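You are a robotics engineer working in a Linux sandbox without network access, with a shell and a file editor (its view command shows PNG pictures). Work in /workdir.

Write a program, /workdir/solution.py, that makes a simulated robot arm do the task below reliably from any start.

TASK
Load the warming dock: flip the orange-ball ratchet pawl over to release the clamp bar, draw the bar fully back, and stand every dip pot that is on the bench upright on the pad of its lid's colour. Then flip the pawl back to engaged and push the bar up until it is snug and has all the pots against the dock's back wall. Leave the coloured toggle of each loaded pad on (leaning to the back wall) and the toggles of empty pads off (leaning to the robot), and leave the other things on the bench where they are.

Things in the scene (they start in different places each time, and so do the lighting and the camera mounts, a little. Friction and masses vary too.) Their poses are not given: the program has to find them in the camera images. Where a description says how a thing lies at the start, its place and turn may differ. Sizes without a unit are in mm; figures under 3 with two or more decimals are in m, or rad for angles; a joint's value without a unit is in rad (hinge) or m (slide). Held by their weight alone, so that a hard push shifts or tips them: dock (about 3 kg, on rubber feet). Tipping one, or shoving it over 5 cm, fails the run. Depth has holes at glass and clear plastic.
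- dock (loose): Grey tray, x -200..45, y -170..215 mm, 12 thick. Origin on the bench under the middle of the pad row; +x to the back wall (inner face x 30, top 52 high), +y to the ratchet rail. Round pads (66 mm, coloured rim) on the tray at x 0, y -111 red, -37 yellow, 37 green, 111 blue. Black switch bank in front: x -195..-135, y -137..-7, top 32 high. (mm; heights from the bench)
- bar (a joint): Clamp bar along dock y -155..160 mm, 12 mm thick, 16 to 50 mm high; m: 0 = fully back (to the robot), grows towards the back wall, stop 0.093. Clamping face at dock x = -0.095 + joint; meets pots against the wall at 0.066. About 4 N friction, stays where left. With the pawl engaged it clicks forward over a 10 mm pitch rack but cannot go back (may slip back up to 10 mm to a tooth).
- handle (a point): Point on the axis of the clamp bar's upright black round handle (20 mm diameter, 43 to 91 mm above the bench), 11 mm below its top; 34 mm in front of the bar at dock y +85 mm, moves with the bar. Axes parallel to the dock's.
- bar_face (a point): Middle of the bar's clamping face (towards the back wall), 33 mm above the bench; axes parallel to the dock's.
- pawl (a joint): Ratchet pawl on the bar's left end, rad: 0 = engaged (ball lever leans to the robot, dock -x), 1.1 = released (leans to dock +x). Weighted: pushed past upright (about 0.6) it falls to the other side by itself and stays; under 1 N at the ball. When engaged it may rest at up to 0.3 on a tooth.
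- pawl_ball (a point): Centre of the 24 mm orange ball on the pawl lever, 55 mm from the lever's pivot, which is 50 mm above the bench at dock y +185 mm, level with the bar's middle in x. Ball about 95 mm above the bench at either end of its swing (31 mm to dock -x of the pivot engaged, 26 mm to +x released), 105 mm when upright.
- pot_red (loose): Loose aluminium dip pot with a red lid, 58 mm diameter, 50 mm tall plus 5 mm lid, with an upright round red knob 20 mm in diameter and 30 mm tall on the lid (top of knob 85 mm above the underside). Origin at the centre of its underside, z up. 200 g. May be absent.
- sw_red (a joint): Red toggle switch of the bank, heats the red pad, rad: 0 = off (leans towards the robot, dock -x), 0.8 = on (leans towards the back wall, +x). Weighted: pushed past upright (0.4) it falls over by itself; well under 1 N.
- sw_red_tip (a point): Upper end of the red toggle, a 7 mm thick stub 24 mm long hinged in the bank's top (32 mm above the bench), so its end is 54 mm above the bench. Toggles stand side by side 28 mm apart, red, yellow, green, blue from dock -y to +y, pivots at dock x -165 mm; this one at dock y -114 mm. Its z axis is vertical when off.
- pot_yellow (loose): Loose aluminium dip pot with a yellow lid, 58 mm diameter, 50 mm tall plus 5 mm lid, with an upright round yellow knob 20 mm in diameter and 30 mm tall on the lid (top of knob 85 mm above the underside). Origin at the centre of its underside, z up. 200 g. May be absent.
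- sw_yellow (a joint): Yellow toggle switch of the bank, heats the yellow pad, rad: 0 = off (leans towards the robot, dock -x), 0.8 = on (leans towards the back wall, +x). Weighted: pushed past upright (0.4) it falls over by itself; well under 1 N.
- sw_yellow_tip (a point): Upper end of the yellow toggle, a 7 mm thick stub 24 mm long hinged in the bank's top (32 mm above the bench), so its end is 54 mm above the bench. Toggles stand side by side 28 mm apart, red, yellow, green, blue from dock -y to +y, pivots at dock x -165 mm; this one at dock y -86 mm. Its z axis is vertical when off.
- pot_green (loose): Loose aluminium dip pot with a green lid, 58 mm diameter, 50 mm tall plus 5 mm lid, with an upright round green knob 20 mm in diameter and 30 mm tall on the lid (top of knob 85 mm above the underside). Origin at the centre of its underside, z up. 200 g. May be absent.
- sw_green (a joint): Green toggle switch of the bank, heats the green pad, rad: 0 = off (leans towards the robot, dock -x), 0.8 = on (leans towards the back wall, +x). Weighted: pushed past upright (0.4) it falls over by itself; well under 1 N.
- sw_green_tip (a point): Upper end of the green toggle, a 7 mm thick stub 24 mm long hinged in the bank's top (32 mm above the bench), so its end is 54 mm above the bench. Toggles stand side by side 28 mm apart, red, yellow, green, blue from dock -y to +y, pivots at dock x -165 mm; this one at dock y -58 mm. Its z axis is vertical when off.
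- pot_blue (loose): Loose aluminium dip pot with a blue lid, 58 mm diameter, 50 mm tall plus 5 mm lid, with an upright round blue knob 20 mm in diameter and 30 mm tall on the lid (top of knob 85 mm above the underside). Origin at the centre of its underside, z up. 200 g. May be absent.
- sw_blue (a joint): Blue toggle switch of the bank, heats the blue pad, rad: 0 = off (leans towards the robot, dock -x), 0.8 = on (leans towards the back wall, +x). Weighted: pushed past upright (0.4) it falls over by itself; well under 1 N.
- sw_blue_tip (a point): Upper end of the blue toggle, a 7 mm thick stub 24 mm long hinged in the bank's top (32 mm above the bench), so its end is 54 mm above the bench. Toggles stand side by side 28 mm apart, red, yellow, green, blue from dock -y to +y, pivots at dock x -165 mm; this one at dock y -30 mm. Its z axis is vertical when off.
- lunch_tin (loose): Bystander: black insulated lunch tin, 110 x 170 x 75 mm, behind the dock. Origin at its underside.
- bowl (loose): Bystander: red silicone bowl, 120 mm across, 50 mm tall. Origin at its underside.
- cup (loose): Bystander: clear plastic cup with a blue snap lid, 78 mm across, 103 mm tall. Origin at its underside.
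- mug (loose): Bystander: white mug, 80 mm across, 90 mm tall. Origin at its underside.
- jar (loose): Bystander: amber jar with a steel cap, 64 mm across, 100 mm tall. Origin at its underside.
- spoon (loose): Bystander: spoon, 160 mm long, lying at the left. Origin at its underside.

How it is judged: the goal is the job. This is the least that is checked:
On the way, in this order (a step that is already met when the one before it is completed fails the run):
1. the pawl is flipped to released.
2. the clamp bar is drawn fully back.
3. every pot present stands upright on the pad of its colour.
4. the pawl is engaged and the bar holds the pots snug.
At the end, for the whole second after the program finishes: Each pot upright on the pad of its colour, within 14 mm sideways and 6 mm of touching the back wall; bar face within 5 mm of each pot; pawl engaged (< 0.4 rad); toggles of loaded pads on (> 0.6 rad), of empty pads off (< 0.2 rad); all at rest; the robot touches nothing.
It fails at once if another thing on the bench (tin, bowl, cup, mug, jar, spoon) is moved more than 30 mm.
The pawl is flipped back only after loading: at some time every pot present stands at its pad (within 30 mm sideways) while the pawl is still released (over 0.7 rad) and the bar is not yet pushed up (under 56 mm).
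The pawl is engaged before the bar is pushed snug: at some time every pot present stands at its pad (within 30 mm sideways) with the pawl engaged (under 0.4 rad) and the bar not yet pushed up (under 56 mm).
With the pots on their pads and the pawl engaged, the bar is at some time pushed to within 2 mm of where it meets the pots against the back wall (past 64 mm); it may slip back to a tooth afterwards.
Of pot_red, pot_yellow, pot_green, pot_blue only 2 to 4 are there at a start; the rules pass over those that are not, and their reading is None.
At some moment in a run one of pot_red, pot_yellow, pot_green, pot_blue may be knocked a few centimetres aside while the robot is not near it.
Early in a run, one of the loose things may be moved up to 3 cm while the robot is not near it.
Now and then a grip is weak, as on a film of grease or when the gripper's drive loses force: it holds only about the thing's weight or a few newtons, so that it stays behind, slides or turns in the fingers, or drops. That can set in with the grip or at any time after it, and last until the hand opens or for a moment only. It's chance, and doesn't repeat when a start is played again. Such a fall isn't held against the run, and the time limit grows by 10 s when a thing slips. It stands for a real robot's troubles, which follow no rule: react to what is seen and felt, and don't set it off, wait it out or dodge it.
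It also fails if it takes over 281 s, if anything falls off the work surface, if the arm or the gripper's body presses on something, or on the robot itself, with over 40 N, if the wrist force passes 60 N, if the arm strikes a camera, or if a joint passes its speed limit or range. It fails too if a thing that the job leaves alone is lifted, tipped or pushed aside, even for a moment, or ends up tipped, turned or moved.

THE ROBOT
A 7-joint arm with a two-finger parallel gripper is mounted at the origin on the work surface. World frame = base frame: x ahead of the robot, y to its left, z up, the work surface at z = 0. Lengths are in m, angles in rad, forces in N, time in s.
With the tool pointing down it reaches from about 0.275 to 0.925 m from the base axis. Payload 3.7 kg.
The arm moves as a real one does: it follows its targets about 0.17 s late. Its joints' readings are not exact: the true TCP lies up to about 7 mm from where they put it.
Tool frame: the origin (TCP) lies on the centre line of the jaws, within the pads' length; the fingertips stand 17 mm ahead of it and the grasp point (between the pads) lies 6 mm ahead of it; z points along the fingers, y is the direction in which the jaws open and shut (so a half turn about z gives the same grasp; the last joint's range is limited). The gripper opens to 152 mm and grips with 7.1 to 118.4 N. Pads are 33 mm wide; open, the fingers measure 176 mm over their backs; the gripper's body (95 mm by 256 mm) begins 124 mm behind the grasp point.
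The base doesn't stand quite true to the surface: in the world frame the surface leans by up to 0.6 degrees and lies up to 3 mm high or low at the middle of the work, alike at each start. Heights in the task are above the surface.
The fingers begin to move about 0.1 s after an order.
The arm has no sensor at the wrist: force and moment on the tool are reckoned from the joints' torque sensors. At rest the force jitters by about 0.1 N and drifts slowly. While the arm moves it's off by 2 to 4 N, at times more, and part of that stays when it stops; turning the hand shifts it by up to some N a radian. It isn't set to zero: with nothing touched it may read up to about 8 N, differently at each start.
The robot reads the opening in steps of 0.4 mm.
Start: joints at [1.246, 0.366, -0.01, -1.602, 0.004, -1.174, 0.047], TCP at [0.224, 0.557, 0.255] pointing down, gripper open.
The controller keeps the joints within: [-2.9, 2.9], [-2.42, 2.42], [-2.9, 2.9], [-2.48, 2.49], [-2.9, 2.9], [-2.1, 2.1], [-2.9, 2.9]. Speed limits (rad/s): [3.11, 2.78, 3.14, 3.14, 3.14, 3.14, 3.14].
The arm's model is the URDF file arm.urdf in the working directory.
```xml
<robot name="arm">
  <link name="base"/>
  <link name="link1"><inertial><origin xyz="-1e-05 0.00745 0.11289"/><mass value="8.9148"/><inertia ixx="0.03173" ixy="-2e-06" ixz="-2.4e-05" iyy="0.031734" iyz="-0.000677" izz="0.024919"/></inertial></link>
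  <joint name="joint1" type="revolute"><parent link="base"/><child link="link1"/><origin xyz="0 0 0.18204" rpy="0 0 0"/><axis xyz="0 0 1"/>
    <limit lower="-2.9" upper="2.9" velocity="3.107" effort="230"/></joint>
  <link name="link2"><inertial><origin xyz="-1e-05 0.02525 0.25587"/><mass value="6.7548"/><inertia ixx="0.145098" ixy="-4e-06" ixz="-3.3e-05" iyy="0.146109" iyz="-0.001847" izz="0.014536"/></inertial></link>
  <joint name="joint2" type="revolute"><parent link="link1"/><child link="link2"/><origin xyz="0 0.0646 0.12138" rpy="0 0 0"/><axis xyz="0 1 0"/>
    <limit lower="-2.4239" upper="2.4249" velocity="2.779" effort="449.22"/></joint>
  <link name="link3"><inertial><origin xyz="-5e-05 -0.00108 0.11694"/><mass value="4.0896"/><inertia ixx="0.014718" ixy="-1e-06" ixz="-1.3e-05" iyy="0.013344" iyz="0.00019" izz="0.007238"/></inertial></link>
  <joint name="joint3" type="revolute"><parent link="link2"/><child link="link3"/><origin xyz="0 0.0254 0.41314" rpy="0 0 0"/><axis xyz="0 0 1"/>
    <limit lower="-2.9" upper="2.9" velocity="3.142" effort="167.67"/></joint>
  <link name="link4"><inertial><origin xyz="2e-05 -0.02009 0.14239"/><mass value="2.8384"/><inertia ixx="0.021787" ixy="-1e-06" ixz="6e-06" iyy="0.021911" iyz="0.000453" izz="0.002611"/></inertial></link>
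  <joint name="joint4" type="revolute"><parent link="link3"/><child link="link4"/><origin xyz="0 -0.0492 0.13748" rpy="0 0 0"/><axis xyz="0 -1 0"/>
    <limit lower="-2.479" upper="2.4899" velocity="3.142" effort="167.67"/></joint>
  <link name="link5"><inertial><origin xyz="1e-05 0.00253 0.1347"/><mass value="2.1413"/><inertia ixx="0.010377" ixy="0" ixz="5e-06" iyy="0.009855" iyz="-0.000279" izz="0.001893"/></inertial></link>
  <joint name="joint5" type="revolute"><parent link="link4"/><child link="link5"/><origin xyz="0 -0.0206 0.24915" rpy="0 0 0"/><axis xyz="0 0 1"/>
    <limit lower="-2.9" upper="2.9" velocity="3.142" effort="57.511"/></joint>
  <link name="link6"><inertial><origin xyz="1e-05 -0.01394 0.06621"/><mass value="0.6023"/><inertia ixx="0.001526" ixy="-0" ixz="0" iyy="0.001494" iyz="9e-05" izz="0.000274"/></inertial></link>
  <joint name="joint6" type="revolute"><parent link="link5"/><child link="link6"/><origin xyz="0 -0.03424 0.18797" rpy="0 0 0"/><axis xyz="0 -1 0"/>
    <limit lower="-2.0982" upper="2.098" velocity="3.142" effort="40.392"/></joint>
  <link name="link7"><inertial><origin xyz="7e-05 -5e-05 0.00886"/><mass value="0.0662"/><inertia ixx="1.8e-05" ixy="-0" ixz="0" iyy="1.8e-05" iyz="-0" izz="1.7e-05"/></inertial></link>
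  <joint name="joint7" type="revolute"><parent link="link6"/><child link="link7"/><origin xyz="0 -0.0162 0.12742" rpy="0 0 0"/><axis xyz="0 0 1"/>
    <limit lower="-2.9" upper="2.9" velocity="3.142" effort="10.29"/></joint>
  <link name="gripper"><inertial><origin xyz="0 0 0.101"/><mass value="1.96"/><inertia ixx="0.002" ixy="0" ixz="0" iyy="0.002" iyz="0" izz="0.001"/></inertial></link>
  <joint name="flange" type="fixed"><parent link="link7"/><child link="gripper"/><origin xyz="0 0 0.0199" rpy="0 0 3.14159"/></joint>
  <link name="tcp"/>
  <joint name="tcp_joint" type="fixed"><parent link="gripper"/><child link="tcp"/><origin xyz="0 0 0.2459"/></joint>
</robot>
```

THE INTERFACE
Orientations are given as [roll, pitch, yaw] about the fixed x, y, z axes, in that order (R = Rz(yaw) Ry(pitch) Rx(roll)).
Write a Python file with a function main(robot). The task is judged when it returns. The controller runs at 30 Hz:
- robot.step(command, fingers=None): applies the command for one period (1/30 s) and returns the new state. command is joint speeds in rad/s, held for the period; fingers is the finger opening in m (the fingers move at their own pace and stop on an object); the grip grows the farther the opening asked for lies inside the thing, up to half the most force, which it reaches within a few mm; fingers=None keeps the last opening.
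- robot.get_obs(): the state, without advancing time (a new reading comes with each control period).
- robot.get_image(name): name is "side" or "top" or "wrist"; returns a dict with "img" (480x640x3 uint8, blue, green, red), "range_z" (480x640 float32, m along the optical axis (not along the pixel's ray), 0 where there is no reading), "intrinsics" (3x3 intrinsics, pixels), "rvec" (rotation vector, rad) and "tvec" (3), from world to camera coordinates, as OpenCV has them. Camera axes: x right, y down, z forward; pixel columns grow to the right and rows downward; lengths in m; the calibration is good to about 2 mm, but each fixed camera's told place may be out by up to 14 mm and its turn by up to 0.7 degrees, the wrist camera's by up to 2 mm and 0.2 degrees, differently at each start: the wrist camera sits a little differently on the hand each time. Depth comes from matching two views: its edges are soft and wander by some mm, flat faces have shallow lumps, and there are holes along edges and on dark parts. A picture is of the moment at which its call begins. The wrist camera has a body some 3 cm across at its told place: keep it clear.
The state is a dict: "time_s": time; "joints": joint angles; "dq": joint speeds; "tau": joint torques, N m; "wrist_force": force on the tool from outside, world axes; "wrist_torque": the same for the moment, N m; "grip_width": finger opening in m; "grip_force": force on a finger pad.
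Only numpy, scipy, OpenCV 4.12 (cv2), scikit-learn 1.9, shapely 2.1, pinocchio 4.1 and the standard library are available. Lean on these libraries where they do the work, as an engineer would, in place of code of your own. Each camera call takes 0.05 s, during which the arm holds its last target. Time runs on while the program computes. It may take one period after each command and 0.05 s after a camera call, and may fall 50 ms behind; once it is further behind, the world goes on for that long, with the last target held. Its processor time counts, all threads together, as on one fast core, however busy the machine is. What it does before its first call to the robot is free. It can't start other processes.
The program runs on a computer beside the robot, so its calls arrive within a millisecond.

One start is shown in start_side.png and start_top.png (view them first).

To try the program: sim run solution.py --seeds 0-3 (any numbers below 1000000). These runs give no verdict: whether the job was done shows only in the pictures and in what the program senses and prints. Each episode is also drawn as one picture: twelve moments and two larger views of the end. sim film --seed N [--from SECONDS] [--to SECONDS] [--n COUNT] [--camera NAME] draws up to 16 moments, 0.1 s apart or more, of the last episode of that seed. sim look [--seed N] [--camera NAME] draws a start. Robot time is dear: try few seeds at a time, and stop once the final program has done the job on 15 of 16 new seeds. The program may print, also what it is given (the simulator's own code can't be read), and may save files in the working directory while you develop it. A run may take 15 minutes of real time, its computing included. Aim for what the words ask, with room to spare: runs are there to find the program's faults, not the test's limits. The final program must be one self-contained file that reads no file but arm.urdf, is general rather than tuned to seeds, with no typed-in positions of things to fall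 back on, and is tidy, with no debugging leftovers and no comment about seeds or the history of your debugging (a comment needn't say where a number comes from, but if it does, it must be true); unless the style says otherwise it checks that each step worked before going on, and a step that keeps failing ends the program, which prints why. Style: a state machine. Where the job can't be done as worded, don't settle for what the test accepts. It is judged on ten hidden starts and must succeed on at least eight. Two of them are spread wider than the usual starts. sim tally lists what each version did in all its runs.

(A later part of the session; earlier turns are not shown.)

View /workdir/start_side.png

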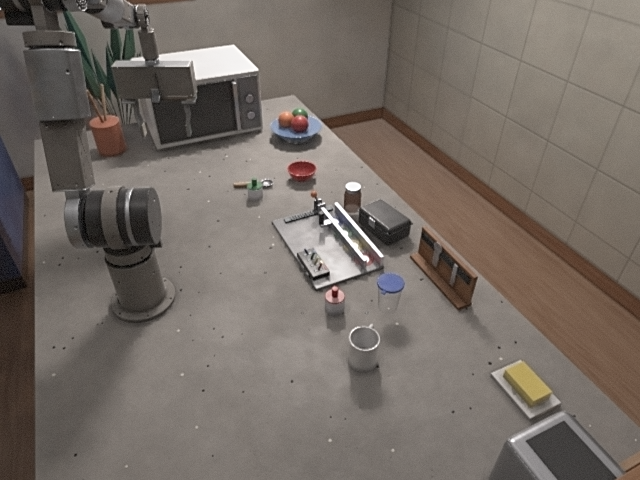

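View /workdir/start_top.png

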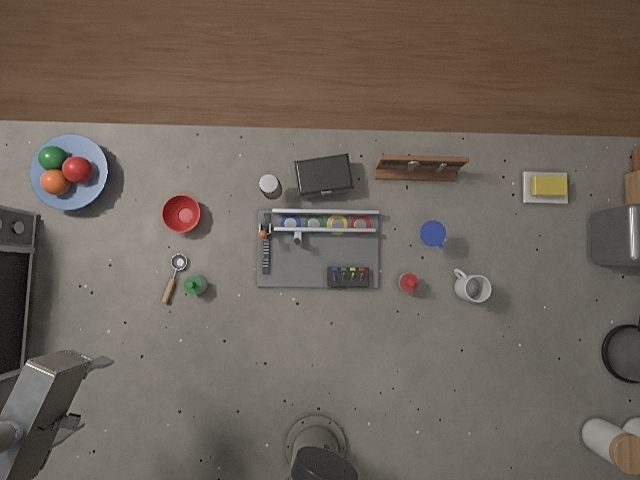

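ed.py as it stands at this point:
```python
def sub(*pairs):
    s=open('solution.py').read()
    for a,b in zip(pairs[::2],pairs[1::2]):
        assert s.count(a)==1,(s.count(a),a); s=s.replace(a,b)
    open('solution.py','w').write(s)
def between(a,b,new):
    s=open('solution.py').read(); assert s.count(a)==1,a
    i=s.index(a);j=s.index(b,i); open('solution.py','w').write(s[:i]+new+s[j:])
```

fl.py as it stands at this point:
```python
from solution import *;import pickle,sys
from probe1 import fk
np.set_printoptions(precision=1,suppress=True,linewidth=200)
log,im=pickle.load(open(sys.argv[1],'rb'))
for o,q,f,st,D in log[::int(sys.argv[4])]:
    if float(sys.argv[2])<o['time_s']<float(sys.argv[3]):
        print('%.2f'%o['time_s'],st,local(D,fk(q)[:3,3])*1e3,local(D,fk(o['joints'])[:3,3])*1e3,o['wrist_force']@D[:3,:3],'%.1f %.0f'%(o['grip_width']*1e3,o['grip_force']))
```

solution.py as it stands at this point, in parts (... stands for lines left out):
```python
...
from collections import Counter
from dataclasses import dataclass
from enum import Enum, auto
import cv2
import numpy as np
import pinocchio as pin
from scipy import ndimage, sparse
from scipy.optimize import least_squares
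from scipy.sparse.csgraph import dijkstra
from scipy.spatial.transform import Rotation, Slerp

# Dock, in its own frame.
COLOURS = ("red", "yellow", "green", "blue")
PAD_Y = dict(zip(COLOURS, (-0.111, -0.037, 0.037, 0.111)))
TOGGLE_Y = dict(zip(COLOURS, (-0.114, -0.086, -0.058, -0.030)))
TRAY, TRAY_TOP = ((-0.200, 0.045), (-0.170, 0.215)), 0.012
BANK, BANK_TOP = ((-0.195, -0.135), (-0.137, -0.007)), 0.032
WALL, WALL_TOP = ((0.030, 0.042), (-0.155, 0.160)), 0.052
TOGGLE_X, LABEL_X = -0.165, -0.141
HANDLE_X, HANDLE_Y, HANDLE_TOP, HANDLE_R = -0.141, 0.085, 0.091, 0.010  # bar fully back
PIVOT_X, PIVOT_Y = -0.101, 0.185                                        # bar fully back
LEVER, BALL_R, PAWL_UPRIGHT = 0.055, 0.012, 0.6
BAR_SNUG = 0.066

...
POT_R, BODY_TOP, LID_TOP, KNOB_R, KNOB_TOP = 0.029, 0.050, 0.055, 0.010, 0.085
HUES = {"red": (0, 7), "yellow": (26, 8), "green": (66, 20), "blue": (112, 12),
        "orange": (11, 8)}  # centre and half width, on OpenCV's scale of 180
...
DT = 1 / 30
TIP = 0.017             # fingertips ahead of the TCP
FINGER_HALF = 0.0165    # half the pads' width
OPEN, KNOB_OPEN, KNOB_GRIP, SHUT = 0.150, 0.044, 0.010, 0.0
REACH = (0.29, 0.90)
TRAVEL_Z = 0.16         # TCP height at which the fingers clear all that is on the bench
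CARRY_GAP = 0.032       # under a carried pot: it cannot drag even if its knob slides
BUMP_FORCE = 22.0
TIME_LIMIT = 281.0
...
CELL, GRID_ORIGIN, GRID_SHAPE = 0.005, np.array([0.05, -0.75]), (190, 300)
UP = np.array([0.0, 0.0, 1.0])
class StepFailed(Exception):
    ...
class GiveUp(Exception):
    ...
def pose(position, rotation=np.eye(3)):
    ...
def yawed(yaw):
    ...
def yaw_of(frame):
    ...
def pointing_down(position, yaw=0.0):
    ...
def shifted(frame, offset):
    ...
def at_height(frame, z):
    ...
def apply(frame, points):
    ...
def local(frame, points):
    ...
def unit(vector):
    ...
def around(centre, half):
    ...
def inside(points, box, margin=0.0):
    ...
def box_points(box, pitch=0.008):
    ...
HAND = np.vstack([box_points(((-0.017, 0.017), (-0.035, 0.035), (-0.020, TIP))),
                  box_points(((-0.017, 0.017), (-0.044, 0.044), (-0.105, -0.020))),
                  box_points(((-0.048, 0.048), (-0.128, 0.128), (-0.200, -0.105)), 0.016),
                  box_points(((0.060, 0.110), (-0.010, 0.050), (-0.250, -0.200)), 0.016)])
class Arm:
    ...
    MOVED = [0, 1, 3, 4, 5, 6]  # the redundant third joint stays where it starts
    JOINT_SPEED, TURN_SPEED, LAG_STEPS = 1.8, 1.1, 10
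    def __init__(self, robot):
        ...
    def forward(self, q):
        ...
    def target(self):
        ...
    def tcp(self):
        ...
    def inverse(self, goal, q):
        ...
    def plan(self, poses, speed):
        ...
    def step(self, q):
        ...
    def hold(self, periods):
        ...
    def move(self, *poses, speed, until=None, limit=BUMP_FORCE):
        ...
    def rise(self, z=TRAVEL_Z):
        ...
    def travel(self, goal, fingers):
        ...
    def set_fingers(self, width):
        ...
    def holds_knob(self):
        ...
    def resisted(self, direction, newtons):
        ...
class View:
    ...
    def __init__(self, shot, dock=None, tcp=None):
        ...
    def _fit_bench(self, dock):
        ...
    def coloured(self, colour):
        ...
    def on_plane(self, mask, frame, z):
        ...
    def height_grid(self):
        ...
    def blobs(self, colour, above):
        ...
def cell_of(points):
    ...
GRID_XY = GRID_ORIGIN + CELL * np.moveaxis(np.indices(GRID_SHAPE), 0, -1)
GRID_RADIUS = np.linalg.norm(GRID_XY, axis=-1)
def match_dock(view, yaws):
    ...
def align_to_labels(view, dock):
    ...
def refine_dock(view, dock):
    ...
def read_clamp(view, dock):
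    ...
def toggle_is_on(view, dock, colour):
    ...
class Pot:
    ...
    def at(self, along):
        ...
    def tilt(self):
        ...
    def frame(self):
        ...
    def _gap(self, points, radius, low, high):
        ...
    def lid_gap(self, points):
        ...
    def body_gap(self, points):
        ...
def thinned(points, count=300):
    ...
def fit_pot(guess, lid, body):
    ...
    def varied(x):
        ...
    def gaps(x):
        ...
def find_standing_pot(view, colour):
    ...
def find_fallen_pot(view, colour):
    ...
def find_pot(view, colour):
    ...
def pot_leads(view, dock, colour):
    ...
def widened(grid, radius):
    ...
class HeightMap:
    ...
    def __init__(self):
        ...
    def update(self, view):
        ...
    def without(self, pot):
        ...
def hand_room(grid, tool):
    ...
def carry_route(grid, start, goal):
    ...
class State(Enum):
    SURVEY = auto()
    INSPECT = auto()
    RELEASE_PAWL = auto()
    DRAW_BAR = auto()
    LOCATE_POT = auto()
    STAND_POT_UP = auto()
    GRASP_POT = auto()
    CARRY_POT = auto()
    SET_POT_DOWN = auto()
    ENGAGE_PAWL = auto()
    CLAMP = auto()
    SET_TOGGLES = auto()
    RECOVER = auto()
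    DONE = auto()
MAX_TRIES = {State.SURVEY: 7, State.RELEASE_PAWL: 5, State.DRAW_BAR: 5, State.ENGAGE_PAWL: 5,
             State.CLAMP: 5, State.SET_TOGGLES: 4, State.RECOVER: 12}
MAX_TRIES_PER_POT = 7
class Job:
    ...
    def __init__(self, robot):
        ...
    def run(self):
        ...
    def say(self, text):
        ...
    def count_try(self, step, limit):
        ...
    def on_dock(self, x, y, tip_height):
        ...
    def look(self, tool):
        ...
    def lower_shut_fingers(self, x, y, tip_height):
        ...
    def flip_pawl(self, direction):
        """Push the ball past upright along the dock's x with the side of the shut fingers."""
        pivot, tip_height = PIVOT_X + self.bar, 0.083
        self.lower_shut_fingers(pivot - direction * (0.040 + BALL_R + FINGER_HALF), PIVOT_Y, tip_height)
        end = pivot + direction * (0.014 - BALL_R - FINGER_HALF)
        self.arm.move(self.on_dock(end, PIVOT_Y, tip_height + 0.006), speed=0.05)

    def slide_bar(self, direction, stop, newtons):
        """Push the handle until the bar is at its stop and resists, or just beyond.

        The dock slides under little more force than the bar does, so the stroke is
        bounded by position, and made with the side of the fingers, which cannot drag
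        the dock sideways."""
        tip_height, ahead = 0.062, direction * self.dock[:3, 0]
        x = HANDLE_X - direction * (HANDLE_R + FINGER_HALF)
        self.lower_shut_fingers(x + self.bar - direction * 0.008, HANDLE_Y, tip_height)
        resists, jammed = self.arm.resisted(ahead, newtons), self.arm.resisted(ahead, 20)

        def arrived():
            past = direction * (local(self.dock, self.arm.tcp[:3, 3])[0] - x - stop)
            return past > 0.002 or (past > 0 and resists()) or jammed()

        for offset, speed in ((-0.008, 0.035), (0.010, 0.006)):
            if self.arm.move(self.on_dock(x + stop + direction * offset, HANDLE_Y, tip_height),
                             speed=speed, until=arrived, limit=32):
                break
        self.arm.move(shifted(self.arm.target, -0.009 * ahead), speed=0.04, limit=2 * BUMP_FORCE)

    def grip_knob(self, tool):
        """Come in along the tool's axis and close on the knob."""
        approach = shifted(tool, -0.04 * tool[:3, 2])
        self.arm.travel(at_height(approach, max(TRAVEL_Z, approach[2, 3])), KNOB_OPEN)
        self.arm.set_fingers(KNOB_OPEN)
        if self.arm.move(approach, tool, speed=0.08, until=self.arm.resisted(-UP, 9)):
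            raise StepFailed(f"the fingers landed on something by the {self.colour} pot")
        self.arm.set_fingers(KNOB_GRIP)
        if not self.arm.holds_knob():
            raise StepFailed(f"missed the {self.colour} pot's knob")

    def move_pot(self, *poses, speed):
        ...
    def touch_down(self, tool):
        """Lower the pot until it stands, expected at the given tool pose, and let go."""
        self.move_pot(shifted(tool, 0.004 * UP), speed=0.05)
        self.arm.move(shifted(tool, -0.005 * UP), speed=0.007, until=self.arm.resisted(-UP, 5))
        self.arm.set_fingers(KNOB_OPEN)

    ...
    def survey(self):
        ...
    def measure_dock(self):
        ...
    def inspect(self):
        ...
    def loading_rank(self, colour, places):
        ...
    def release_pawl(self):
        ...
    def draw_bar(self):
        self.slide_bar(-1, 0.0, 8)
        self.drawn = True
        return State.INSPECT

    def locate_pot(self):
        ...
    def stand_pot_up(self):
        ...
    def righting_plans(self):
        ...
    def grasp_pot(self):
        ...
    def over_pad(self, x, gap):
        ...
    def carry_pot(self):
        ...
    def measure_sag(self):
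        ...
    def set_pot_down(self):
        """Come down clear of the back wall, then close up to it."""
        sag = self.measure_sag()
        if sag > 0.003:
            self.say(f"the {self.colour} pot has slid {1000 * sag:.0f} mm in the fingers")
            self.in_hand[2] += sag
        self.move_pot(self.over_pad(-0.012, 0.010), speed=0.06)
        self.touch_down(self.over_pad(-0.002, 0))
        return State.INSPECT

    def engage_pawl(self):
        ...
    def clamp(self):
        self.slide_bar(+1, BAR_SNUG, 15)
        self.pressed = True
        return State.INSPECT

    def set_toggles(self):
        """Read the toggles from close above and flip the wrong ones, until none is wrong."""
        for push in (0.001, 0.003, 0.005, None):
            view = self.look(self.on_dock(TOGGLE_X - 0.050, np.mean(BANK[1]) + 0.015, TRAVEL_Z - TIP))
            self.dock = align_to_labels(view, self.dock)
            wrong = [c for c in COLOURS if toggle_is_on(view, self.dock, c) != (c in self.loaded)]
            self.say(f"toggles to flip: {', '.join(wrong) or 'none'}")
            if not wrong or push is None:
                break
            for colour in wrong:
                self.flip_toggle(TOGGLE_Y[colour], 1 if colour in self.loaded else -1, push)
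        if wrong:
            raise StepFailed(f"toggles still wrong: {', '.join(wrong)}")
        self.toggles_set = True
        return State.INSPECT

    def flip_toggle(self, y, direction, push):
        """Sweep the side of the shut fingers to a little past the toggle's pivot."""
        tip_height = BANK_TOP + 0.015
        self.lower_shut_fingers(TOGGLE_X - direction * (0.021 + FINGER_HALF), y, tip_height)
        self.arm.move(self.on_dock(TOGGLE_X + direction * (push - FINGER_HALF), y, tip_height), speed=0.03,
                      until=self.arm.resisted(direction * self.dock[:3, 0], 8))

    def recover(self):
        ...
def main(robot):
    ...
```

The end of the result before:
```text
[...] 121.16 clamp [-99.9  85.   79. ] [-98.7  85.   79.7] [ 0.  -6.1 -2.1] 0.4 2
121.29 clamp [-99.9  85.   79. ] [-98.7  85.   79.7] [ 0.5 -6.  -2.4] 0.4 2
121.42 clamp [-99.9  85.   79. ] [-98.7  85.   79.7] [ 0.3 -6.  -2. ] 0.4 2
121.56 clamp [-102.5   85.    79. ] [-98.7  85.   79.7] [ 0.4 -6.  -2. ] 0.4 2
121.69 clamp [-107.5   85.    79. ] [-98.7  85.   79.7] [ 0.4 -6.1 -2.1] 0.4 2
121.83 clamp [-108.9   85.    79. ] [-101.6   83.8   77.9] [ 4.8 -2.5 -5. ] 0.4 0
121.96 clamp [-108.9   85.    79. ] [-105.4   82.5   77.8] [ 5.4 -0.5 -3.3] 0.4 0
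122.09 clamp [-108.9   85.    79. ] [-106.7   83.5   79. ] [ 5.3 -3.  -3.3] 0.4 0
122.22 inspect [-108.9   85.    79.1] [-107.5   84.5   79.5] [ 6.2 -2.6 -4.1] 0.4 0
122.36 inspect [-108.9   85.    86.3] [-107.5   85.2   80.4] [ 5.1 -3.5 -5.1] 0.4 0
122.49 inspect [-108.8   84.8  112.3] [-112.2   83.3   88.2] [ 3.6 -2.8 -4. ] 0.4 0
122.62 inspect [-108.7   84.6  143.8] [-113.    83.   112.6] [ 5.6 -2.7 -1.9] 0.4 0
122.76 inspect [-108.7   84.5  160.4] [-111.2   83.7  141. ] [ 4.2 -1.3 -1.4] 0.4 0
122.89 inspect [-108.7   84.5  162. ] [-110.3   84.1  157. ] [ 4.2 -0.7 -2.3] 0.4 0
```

```bash
cd /workdir; cat > t2.py <<'E'
from solution import *;import pickle,sys
np.set_printoptions(precision=2,suppress=True,linewidth=200)
log,im=pickle.load(open(sys.argv[1],'rb'))
for n,i,o,D,T,st,g in im:
    if st!='inspect': continue
    v=View(i,D,T);E=refine_dock(v,match_dock(v,[yaw_of(D)]));r=[]
    for c in COLOURS:
        p=v.on_plane(v.coloured(c)&v.valid&(v.height<.016),E,.0125)[:,:2]-(0,PAD_Y[c]);p=p[(np.hypot(*p.T)<.036)]
        if len(p)>1200:
            q=v.on_plane(~v.coloured(c),E,.0125)[:,:2]-(0,PAD_Y[c]);r.append(q[np.hypot(*q.T)<.025].mean(0)*1e3)
    P=v.on_plane(v.valid,E,.052);g=v.hsv[...,2][v.valid];k=abs(P[:,1])<.12
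    L=local(E,v.points[v.valid&(abs(v.height-.051)<.004)]);L=L[(abs(L[:,1])<.14)&(L[:,0]>.02)&(L[:,0]<.05)]
    print('%.0f'%o['time_s'],E[:3,3]*1e3,'lab',local(E,align_to_labels(v,E)[:3,3])[:1]*1e3,np.percentile(L[:,0],(2,98))*1e3,*r)
    if o['time_s']<30: print([int(g[k&(abs(P[:,0]*1e3-x)<.5)].mean()) for x in range(26,46)])
E
python3 t2.py data/run_43939.pkl
```

```text
3 [601.39  35.74  -1.09] lab [0.59] [30.84 41.84] [-1.91 -0.03] [-1.61  0.21] [-1.47  0.28] [-2.08  0.32]
[110, 109, 116, 120, 120, 131, 156, 169, 167, 165, 164, 160, 160, 159, 157, 144, 109, 74, 62, 66]
11 [601.23  35.9   -1.06] lab [0.76] [30.84 41.73] [-1.48 -0.02] [-1.38  0.1 ] [-1.19  0.21] [-1.57  0.33]
[105, 108, 113, 116, 117, 126, 147, 166, 167, 162, 160, 159, 158, 159, 155, 143, 113, 85, 75, 79]
24 [599.28  36.59  -1.05] lab [0.81] [30.8  41.76] [1.04 0.21] [0.84 0.53] [0.8  0.64] [0.67 0.95]
[110, 112, 118, 122, 120, 128, 150, 170, 170, 163, 163, 160, 159, 161, 156, 146, 115, 84, 70, 70]
41 [599.41  36.64  -1.09] lab [0.81] [30.76 41.64] [0.84 0.22] [0.72 0.68] [0.78 0.84]
58 [599.38  36.48  -1.1 ] lab [0.71] [30.35 41.85] [1.04 0.26] [0.56 1.03]
79 [599.5   36.84  -1.14] lab [0.82] [30.08 41.79] [0.76 0.73]
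100 [599.57  36.67  -1.19] lab [0.35] [29.77 41.79]
106 [599.48  36.88  -1.17] lab [0.64] [29.98 41.74]
113 [599.57  36.58  -1.19] lab [0.36] [29.58 41.74]
125 [599.47  36.47  -1.17] lab [1.05] [29.74 41.59]
129 [599.44  36.56  -1.22] lab [0.83] [30.07 41.71]
```

```bash
cd /workdir; python3 - <<'E'
from ed import *
between("    def slide_bar(","    def grip_knob(",'''    def slide_bar(self, direction, stop, newtons):
        """Push the handle until the bar is at its stop and the force has risen by newtons.

        The dock slides under little more force than the bar does, so the stroke is
        bounded, and made with the side of the fingers, which cannot drag the dock
        sideways. Returns whether the stop was felt."""
        tip_height, ahead = 0.062, direction * self.dock[:3, 0]
        x = HANDLE_X - direction * (HANDLE_R + FINGER_HALF)
        near, beyond = (self.on_dock(x + stop + direction * d, HANDLE_Y, tip_height) for d in (-0.008, 0.010))
        self.lower_shut_fingers(x + self.bar - direction * 0.009, HANDLE_Y, tip_height)
        jammed = self.arm.move(near, speed=0.035, until=self.arm.resisted(ahead, 16), limit=30)
        resists = self.arm.resisted(ahead, newtons)

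        def at_stop():
            return resists() and direction * (local(self.dock, self.arm.tcp[:3, 3])[0] - x - stop) > 0

        felt = not jammed and self.arm.move(beyond, speed=0.006, until=at_stop, limit=30)
        self.back_off(direction)
        return felt

    def back_off(self, direction):
        """Leave what was pushed along the dock's x, so as not to brush it on the way up."""
        self.arm.move(shifted(self.arm.target, -direction * 0.010 * self.dock[:3, 0]),
                      speed=0.04, limit=2 * BUMP_FORCE)

''')
sub("        self.slide_bar(-1, 0.0, 8)\n        self.drawn = True\n","        self.drawn = self.slide_bar(-1, 0.0, 4)\n",
"        self.slide_bar(+1, BAR_SNUG, 15)\n        self.pressed = True\n","        self.pressed = self.slide_bar(+1, BAR_SNUG, 4 + len(self.loaded))\n",
"(0.030, 0.042)","(0.030, 0.040)",
"        self.move_pot(self.over_pad(-0.012, 0.010), speed=0.06)\n        self.touch_down(self.over_pad(-0.002, 0))","        self.touch_down(self.over_pad(-0.002, 0))",
'"""Come down clear of the back wall, then close up to it."""','"""Come down at a slant, nearing the back wall only at the end."""',
'''        self.move_pot(shifted(tool, 0.004 * UP), speed=0.05)
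        self.arm.move(shifted(tool, -0.005 * UP), speed=0.007, until=self.arm.resisted(-UP, 5))
''','''        along = unit(tool[:3, 3] - self.arm.target[:3, 3] - 0.005 * UP)
        landed = self.arm.resisted(-UP, 6)
        if not self.arm.move(shifted(tool, -0.004 * along), speed=0.035, until=landed):
            self.arm.move(shifted(tool, 0.007 * along), speed=0.007, until=landed)
''',
'''until=self.arm.resisted(direction * self.dock[:3, 0], 8))
''','''until=self.arm.resisted(direction * self.dock[:3, 0], 7))
        self.back_off(direction)
''',"(0.001, 0.003, 0.005, None)","(0.002, 0.004, 0.006, None)")
E
cat solution.py hook.py > dev.py; time sim run dev.py --seeds 1-4
```

```text
seed 1: ran (104.25 s, 2.67 s of it while the program computed)
  peaks (forces smoothed over 0.04 s; joint_speed as a share of its limit): {'wrist_N': 16.88, 'joint_speed': 0.25}
  printed:
       0.0 s  on the bench: red, green
       4.3 s  bar 77.9 mm, pawl 0.11 rad
      12.0 s  bar 78.1 mm, pawl 1.09 rad
      24.7 s  bar 1.3 mm, pawl 1.07 rad
      41.5 s  bar 1.5 mm, pawl 1.07 rad
      56.0 s  bar 1.7 mm, pawl 1.07 rad, green at -1.1 +3.1 mm
      73.5 s  bar 1.3 mm, pawl 1.08 rad, green at -1.1 +2.9 mm, red at +0.2 +3.8 mm
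      75.9 s  on the bench: no pots
      78.8 s  bar 1.8 mm, pawl 1.06 rad, green at -1.0 +4.1 mm, red at +0.6 +4.4 mm
      86.5 s  bar 1.7 mm, pawl 0.13 rad, green at -1.1 +3.8 mm, red at +0.2 +3.7 mm
      98.5 s  bar 67.0 mm, pawl 0.10 rad, green at +1.3 +3.1 mm, red at +0.5 +4.2 mm
     100.3 s  toggles to flip: none
     102.7 s  bar 67.3 mm, pawl 0.09 rad, green at +0.9 +3.5 mm, red at +0.7 +4.2 mm
     102.7 s  done: green, red loaded, clamped and switched on
    data/run_98579.pkl
seed 2: ran (151.62 s, 2.33 s of it while the program computed)
  peaks (forces smoothed over 0.04 s; joint_speed as a share of its limit): {'wrist_N': 18.49, 'joint_speed': 0.25}
  printed:
       0.0 s  on the bench: red, yellow, green, blue
       3.4 s  bar 82.2 mm, pawl 0.18 rad
      11.0 s  bar 82.7 mm, pawl 1.08 rad
      23.3 s  bar 1.6 mm, pawl 1.06 rad
      43.6 s  bar 1.2 mm, pawl 1.07 rad, yellow at +0.3 +1.3 mm
      60.7 s  bar 1.1 mm, pawl 1.07 rad, green at -0.0 +0.5 mm, yellow at +0.3 +1.2 mm
      81.4 s  bar 1.3 mm, pawl 1.07 rad, blue at -1.9 +0.2 mm, green at -0.3 +0.8 mm, yellow at +0.1 +1.3 mm
      99.1 s  bar 1.5 mm, pawl 1.07 rad, blue at -2.1 +0.1 mm, green at -0.2 +0.5 mm, red at +0.4 +1.8 mm, yellow at +0.3 +1.2 mm
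     101.8 s  on the bench: no pots
     105.0 s  bar 1.2 mm, pawl 1.07 rad, blue at -2.2 +0.4 mm, green at -0.2 +0.7 mm, red at +0.7 +1.7 mm, yellow at +0.5 +1.2 mm
     112.7 s  bar 1.2 mm, pawl 0.12 rad, blue at -1.6 -0.1 mm, green at -0.1 +0.6 mm, red at +0.3 +1.9 mm, yellow at +0.4 +1.0 mm
     124.8 s  bar 67.1 mm, pawl 0.08 rad, blue at +0.9 +0.4 mm, green at +1.1 +0.9 mm, red at +0.8 +1.7 mm, yellow at +0.9 +1.4 mm
     126.6 s  toggles to flip: red, yellow, green
     147.6 s  toggles to flip: none
     150.0 s  bar 66.8 mm, pawl 0.10 rad, blue at +1.1 +0.3 mm, green at +1.1 +0.8 mm, red at +0.5 +1.8 mm, yellow at +0.7 +1.1 mm
     150.0 s  done: blue, green, red, yellow loaded, clamped and switched on
    data/run_18602.pkl
seed 3: ran (100.02 s, 2.27 s of it while the program computed)
  peaks (forces smoothed over 0.04 s; joint_speed as a share of its limit): {'wrist_N': 13.94, 'joint_speed': 0.23}
  printed:
       0.0 s  on the bench: yellow, green
       3.7 s  bar 74.7 mm, pawl 0.21 rad
      11.3 s  bar 75.2 mm, pawl 1.09 rad
      23.4 s  bar 1.4 mm, pawl 1.08 rad
      41.4 s  bar 1.2 mm, pawl 1.07 rad, yellow at -0.3 +0.9 mm
      61.1 s  bar 1.0 mm, pawl 1.08 rad, green at -0.5 +0.6 mm, yellow at -0.4 +1.2 mm
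      64.2 s  on the bench: no pots
      67.8 s  bar 1.5 mm, pawl 1.08 rad, green at -0.4 +0.6 mm, yellow at -0.9 +1.1 mm
      75.4 s  bar 1.2 mm, pawl 0.12 rad, green at -0.3 +0.6 mm, yellow at -0.5 +0.8 mm
      87.4 s  bar 67.5 mm, pawl 0.08 rad, green at +1.0 +0.7 mm, yellow at +0.6 +0.9 mm
      89.2 s  toggles to flip: yellow
      96.8 s  toggles to flip: none
      98.4 s  bar 67.7 mm, pawl 0.08 rad, green at +1.0 +0.6 mm, yellow at +1.2 +1.2 mm
      98.4 s  done: green, yellow loaded, clamped and switched on
    data/run_10542.pkl
seed 4: ran (128.27 s, 3.03 s of it while the program computed)
  peaks (forces smoothed over 0.04 s; joint_speed as a share of its limit): {'wrist_N': 15.46, 'joint_speed': 0.26}
  printed:
       0.0 s  on the bench: yellow, green, blue
       3.6 s  bar 82.4 mm, pawl 0.20 rad
      12.8 s  bar 82.0 mm, pawl 1.11 rad
      25.3 s  bar 1.7 mm, pawl 1.08 rad
      42.9 s  bar 1.1 mm, pawl 1.08 rad, yellow at -0.1 +1.6 mm
      63.9 s  bar 1.4 mm, pawl 1.08 rad, green at -0.8 +1.1 mm, yellow at -0.1 +1.5 mm
      82.4 s  bar 0.9 mm, pawl 1.09 rad, blue at -1.2 +1.4 mm, green at -0.5 +1.0 mm, yellow at +0.1 +1.1 mm
      85.4 s  on the bench: no pots
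      89.0 s  bar 1.6 mm, pawl 1.09 rad, blue at -1.3 +1.2 mm, green at -0.4 +1.0 mm, yellow at -0.2 +1.4 mm
      96.7 s  bar 1.7 mm, pawl 0.13 rad, blue at -1.4 +1.3 mm, green at -0.6 +1.0 mm, yellow at -0.1 +1.5 mm
     109.1 s  bar 67.1 mm, pawl 0.08 rad, blue at +0.8 +2.2 mm, green at +1.2 +1.8 mm, yellow at +0.7 +1.7 mm
     110.9 s  toggles to flip: red, yellow
     125.0 s  toggles to flip: none
     126.7 s  bar 67.3 mm, pawl 0.08 rad, blue at +1.2 +2.1 mm, green at +1.4 +1.7 mm, yellow at +0.8 +1.6 mm
     126.7 s  done: blue, green, yellow loaded, clamped and switched on
    data/run_28028.pkl
seed 1 drawn, picture: /workdir/pics/film_8_1.png
seed 2 drawn, picture: /workdir/pics/film_8_2.png
seed 3 drawn, picture: /workdir/pics/film_8_3.png
seed 4 drawn, picture: /workdir/pics/film_8_4.png
4 run

real	3m13.170s
user	0m0.046s
sys	0m0.010s
```

```bash
cd /workdir; python3 fl.py data/run_98579.pkl 30.5 40 6; python3 fl.py data/run_18602.pkl 119.5 123 5;  python3 fl.py data/run_28028.pkl 113.5 117.5 4; python3 -c "
import pickle,cv2,numpy as np
R=[]
for f in (98579,18602,10542,28028):
    l,im=pickle.load(open(f'data/run_{f}.pkl','rb'))
    if f==98579: R+=[i[1]['img'][:400] for i in im if 33<i[2]['time_s']<43][:2]
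    R.append([i[1]['img'][:400] for i in im if i[5]=='set_toggles'][-1])
cv2.imwrite('/tmp/m.png',np.vstack([np.hstack(R[k:k+2]) for k in (0,2,4)]))"
```

View /tmp/m.png

```text
30.66 grasp_pot [-35.2 301.8 113.1] [-34.  301.6 124. ] [-2.7 -0.9 -0. ] 43.9 0
30.86 grasp_pot [-35.2 301.8  97.3] [-34.2 301.6 108. ] [-1.6 -2.7  0.2] 43.9 0
31.06 grasp_pot [-35.2 301.8  81.6] [-34.3 301.7  92.1] [-3.2 -1.5 -1.9] 43.9 0
31.26 grasp_pot [-35.2 301.8  77.5] [-34.8 301.4  79.8] [-3.8 -3.  -0.7] 43.9 0
31.46 grasp_pot [-35.2 301.8  77.5] [-34.3 301.7  78.4] [-3.4 -3.3 -0.1] 43.9 0
31.66 grasp_pot [-35.2 301.8  77.5] [-34.3 301.7  78.3] [-4.  -3.6 -0.5] 41.3 0
31.86 grasp_pot [-35.2 301.8  77.5] [-34.6 302.4  78.2] [-5.5 -2.9 -1.7] 19.0 59
32.06 carry_pot [-35.2 301.8  79.5] [-34.7 302.6  78.2] [-4.2 -1.9 -2.1] 19.0 59
32.26 carry_pot [-35.2 301.7  94.5] [-37.6 300.6  78.6] [-2.7 -3.1 -3.8] 19.0 59
32.46 carry_pot [-35.1 301.5 110.3] [-37.8 300.3  95.7] [-3.5 -1.4 -1.7] 19.0 59
32.66 carry_pot [-35.1 301.4 122. ] [-35.1 302.  115.7] [-2.5 -1.1 -3.1] 19.0 59
32.86 carry_pot [-35.1 301.4 122.1] [-34.8 302.2 122.3] [-3.3 -1.8 -3.1] 19.0 59
33.06 carry_pot [-35.1 301.4 122.1] [-35.  302.1 122.6] [-3.7 -1.8 -2.7] 19.0 59
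33.26 carry_pot [-30.4 298.  122.5] [-34.4 301.3 122.6] [-3.1 -1.3 -2.4] 19.0 59
33.46 carry_pot [-11.9 273.  127.3] [-21.9 290.2 126.3] [-4.  -0.9 -2.2] 19.0 59
33.66 carry_pot [ -4.6 241.5 134.4] [ -6.4 261.8 130.1] [-3.7 -2.  -6. ] 19.0 59
33.86 carry_pot [ -7.3 208.3 137.6] [ -2.9 229.8 139. ] [-1.5 -1.  -4.8] 19.0 59
34.06 carry_pot [-11.6 175.1 137.6] [ -7.9 196.1 139.5] [-1.4 -1.2 -2.2] 19.0 59
34.26 carry_pot [-20.1 142.7 137. ] [-14.6 163.3 138.4] [-3.8 -2.3 -2.1] 19.0 59
34.46 carry_pot [-26.3 110.4 131.2] [-22.3 131.2 136. ] [-3.8 -2.7 -1.7] 19.0 59
34.66 carry_pot [-29.3  77.6 125.3] [-26.7  98.6 129.5] [-3.9 -1.5 -3.3] 19.0 59
34.86 carry_pot [-21.8  46.4 124.6] [-27.3  65.6 125.8] [-4.7 -1.5 -2.1] 19.0 59
35.06 carry_pot [-15.3  36.7 124.8] [-19.9  40.1 126.9] [-2.8 -2.3 -3.3] 19.0 59
35.26 carry_pot [-15.3  36.7 124.8] [-14.2  36.8 127.6] [-3.2 -1.6 -2. ] 19.0 59
35.51 set_pot_down [-15.3  36.7 124.8] [-14.7  36.8 125.6] [-4.6 -2.2 -2.7] 19.0 59
35.71 set_pot_down [-13.5  36.8 120.5] [-14.7  36.8 124.5] [-4.3 -1.9 -1.4] 19.0 59
35.91 set_pot_down [-10.9  36.8 114. ] [-14.3  36.9 118.5] [-3.2 -3.2 -2.1] 19.0 59
36.11 set_pot_down [ -8.3  36.9 107.5] [-10.7  37.5 111.9] [-4.2 -2.  -4.3] 19.0 59
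36.31 set_pot_down [ -5.7  36.9 101.1] [ -6.9  36.7 105.8] [-4.6 -1.4 -1.9] 19.0 59
36.51 set_pot_down [-3.1 37.  94.7] [-4.1 36.4 99.4] [-3.1 -3.  -5.2] 19.0 59
36.71 set_pot_down [-2.7 37.  93.5] [-2.4 36.2 94.6] [-3.1 -2.8 -2.4] 19.0 59
36.91 set_pot_down [-2.7 37.  93.5] [-1.9 36.2 94.3] [-3.5 -3.4 -2. ] 19.0 59
37.11 set_pot_down [-2.5 37.  93.2] [-1.9 36.2 94.3] [-3.4 -3.1 -2. ] 19.0 59
37.31 set_pot_down [-2.1 37.  91.9] [-1.5 36.3 93.9] [-2.5 -2.8 -2.7] 19.0 59
37.51 set_pot_down [-1.6 37.  90.6] [-1.4 36.3 91.9] [-2.5 -1.9 -2.8] 19.0 59
37.71 set_pot_down [-1.2 37.  89.3] [-1.1 37.  90.5] [-3.  -2.  -3.2] 19.0 59
37.91 set_pot_down [-0.7 37.  88. ] [-0.2 37.4 90. ] [-6.4 -2.3  9.5] 19.0 59
38.11 set_pot_down [-1.  37.  88.6] [ 0.  37.4 90. ] [-7.5 -2.7 12.7] 19.0 59
38.31 set_pot_down [-1.  37.  88.6] [ 0.  37.4 90. ] [-7.3 -3.  12.7] 19.0 59
38.51 set_pot_down [-1.  37.  88.6] [ 0.3 37.6 89.8] [-3.1 -0.4 -2.4] 21.6 0
38.71 set_pot_down [-1.  37.  88.6] [ 0.9 37.7 89.9] [-2.6 -0.6 -1.1] 43.2 0
38.91 inspect [-1.  37.  88.6] [ 0.9 37.7 89.9] [-2.2 -0.5 -0.7] 43.9 0
39.11 inspect [ -0.9  36.9 100.6] [ 0.9 37.7 89.9] [-1.2 -0.4 -0.8] 43.9 0
39.31 inspect [ -0.9  36.6 144.3] [ -2.4  36.8 110.6] [-3.6 -1.1 -1.1] 43.9 0
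39.51 inspect [ -0.8  36.4 162.3] [  0.3  37.1 148.9] [-1.9 -2.7  1.8] 43.9 0
39.71 inspect [ -0.8  36.4 162.4] [ -0.4  36.9 160. ] [-4.1 -1.3 -0.7] 43.9 0
39.91 inspect [ -0.8  36.4 162.4] [ -0.7  36.8 161.5] [-4.6 -1.4 -1.4] 43.9 0
119.51 clamp [-104.1   85.    79. ] [-103.9   85.5   79.8] [-5.7 -2.  -0.5] 0.4 3
119.67 clamp [-103.1   85.    79. ] [-102.9   85.5   79.8] [-7.4 -2.2  1. ] 0.4 3
119.84 clamp [-102.1   85.    79. ] [-102.1   85.5   79.7] [-6.3 -3.3 -0.2] 0.4 2
120.01 clamp [-101.1   85.    79. ] [-101.3   85.5   79.7] [-6.1 -3.2  1.9] 0.4 3
120.17 clamp [-100.1   85.    79. ] [-100.3   85.5   79.7] [-6.7 -3.6  2. ] 0.4 3
120.34 clamp [-99.1  85.   79. ] [-99.3  85.5  79.7] [-7.7 -2.9  2.5] 0.4 3
120.51 clamp [-98.1  85.   79. ] [-98.7  85.5  79.6] [-8.8 -1.7  3.6] 0.4 3
120.67 clamp [-97.1  85.   79. ] [-98.6  85.3  79.5] [-11.2  -0.9   0.7] 0.4 4
120.84 clamp [-96.1  85.   79. ] [-98.5  85.3  79.4] [-13.5  -0.5   5.1] 0.4 5
121.01 clamp [-95.6  85.   79. ] [-98.5  85.3  79.3] [-16.2   0.2   7.9] 0.4 7
121.17 clamp [-96.1  85.   79. ] [-98.5  85.3  79.3] [-16.6   0.3   8.5] 0.4 7
121.34 clamp [-96.1  85.   79. ] [-98.5  85.3  79.3] [-16.5   0.3   8.6] 0.4 7
121.51 clamp [-96.3  85.   79. ] [-98.5  85.3  79.3] [-16.7   0.6   8.7] 0.4 7
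121.67 clamp [-101.1   85.    79. ] [-98.5  85.3  79.3] [-16.8   0.4   8.7] 0.4 7
121.84 clamp [-106.   85.   79.] [-98.8  85.1  78. ] [-2.3 -0.1 -2. ] 0.4 0
122.01 clamp [-106.1   85.    79. ] [-102.7   83.8   76.8] [-1.5 -1.  -2.8] 0.4 0
122.17 clamp [-106.1   85.    79. ] [-104.    83.3   78.7] [ 0.8 -1.  -3.7] 0.4 0
122.34 inspect [-106.1   85.    79.5] [-104.9   84.6   79.5] [ 1.2 -1.5 -2.5] 0.4 0
122.51 inspect [-106.1   84.8   95.7] [-105.1   85.8   82.4] [ 0.1 -0.1 -1.6] 0.4 0
122.67 inspect [-106.    84.4  132. ] [-110.7   84.   102.9] [-1.7 -0.9 -4.4] 0.4 0
122.84 inspect [-105.9   84.2  159. ] [-108.7   84.5  137.6] [-1.2 -1.4 -1.9] 0.4 0
113.63 set_toggles [-127.5 -114.1   70.6] [-126.7 -114.7   81.1] [-2.4  1.4 -0.7] 0.4 0
113.77 set_toggles [-127.5 -114.    64.1] [-126.9 -114.7   71. ] [-2.9  3.5 -0.5] 0.4 0
113.90 set_toggles [-127.5 -114.    64. ] [-127.3 -114.6   65.4] [-3.8  3.2 -2.2] 0.4 0
114.03 set_toggles [-127.5 -114.    64. ] [-126.8 -114.3   64.7] [-3.1  2.7 -1.7] 0.4 0
114.17 set_toggles [-127.5 -114.    64. ] [-126.7 -114.3   64.7] [-3.4  2.2 -1.4] 0.4 0
114.30 set_toggles [-128.9 -114.    64. ] [-126.8 -114.3   64.6] [-4.   2.2 -1.5] 0.4 0
114.43 set_toggles [-132.8 -114.    64. ] [-129.3 -113.7   63.2] [-2.   3.8 -0.4] 0.4 0
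114.57 set_toggles [-136.6 -114.    64. ] [-133.7 -112.7   60.9] [-1.2  1.2 -0.2] 0.4 0
114.70 set_toggles [-140.4 -114.    64. ] [-137.6 -112.9   60.9] [-2.2  1.8 -1. ] 0.4 0
114.83 set_toggles [-144.3 -114.    64. ] [-140.4 -113.5   63. ] [-0.4  2.4 -2. ] 0.4 0
114.97 set_toggles [-148.1 -114.    64. ] [-143.8 -113.7   64.1] [-2.6  2.8 -1.1] 0.4 0
115.10 set_toggles [-150.5 -114.    64. ] [-147.4 -113.8   64.5] [-2.3  1.8 -0.9] 0.4 0
115.23 set_toggles [-150.5 -114.    64. ] [-149.3 -113.8   64.6] [-2.6  3.4 -2.1] 0.4 0
115.37 set_toggles [-150.5 -114.    64. ] [-149.5 -113.8   64.5] [-3.   4.  -1.9] 0.4 0
115.50 set_toggles [-150.5 -114.    64. ] [-149.6 -113.8   64.5] [-2.9  3.4 -1.9] 0.4 0
115.63 set_toggles [-148. -114.   64.] [-149.6 -113.8   64.5] [-2.9  3.5 -1.8] 0.4 0
115.77 set_toggles [-143. -114.   64.] [-149.5 -113.8   64.5] [-5.1  4.1 -2.6] 0.4 0
115.90 set_toggles [-140.5 -114.    64. ] [-142.9 -115.3   67.2] [-2.6  1.7 -0.3] 0.4 0
116.03 set_toggles [-140.5 -114.    64. ] [-140.3 -115.9   66.6] [-1.3  2.6 -0.4] 0.4 0
116.17 set_toggles [-140.5 -114.    64. ] [-140.4 -115.9   65.2] [-3.2  2.2 -1. ] 0.4 0
116.30 set_toggles [-140.5 -114.    64. ] [-140.4 -115.9   64.7] [-2.8  2.2 -0.6] 0.4 0
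116.43 set_toggles [-140.5 -114.    67.7] [-140.2 -115.    64.8] [-2.9  2.  -1.6] 0.4 0
116.57 set_toggles [-140.4 -114.2   88.3] [-142.5 -114.    67.3] [-0.8  1.9 -3.6] 0.4 0
116.70 set_toggles [-140.3 -114.5  119.6] [-142.9 -114.    86.9] [-2.3  1.8 -1.4] 0.4 0
116.83 set_toggles [-140.3 -114.7  147.7] [-141.2 -114.5  117.1] [-2.5  2.6  0.8] 0.4 0
116.97 set_toggles [-140.2 -114.8  158.8] [-139.9 -114.9  143. ] [-1.5  2.5  1.6] 0.4 0
117.10 set_toggles [-140.2 -114.8  159.4] [-139.8 -115.   154.8] [-1.8  1.9  0.4] 0.4 0
117.23 set_toggles [-140.2 -114.8  159.4] [-140.4 -114.9  157.5] [-1.5  2.1 -0.5] 0.4 0
117.37 set_toggles [-140.2 -114.8  159.4] [-140.4 -114.9  158.4] [-1.8  2.2 -1.3] 0.4 0
```

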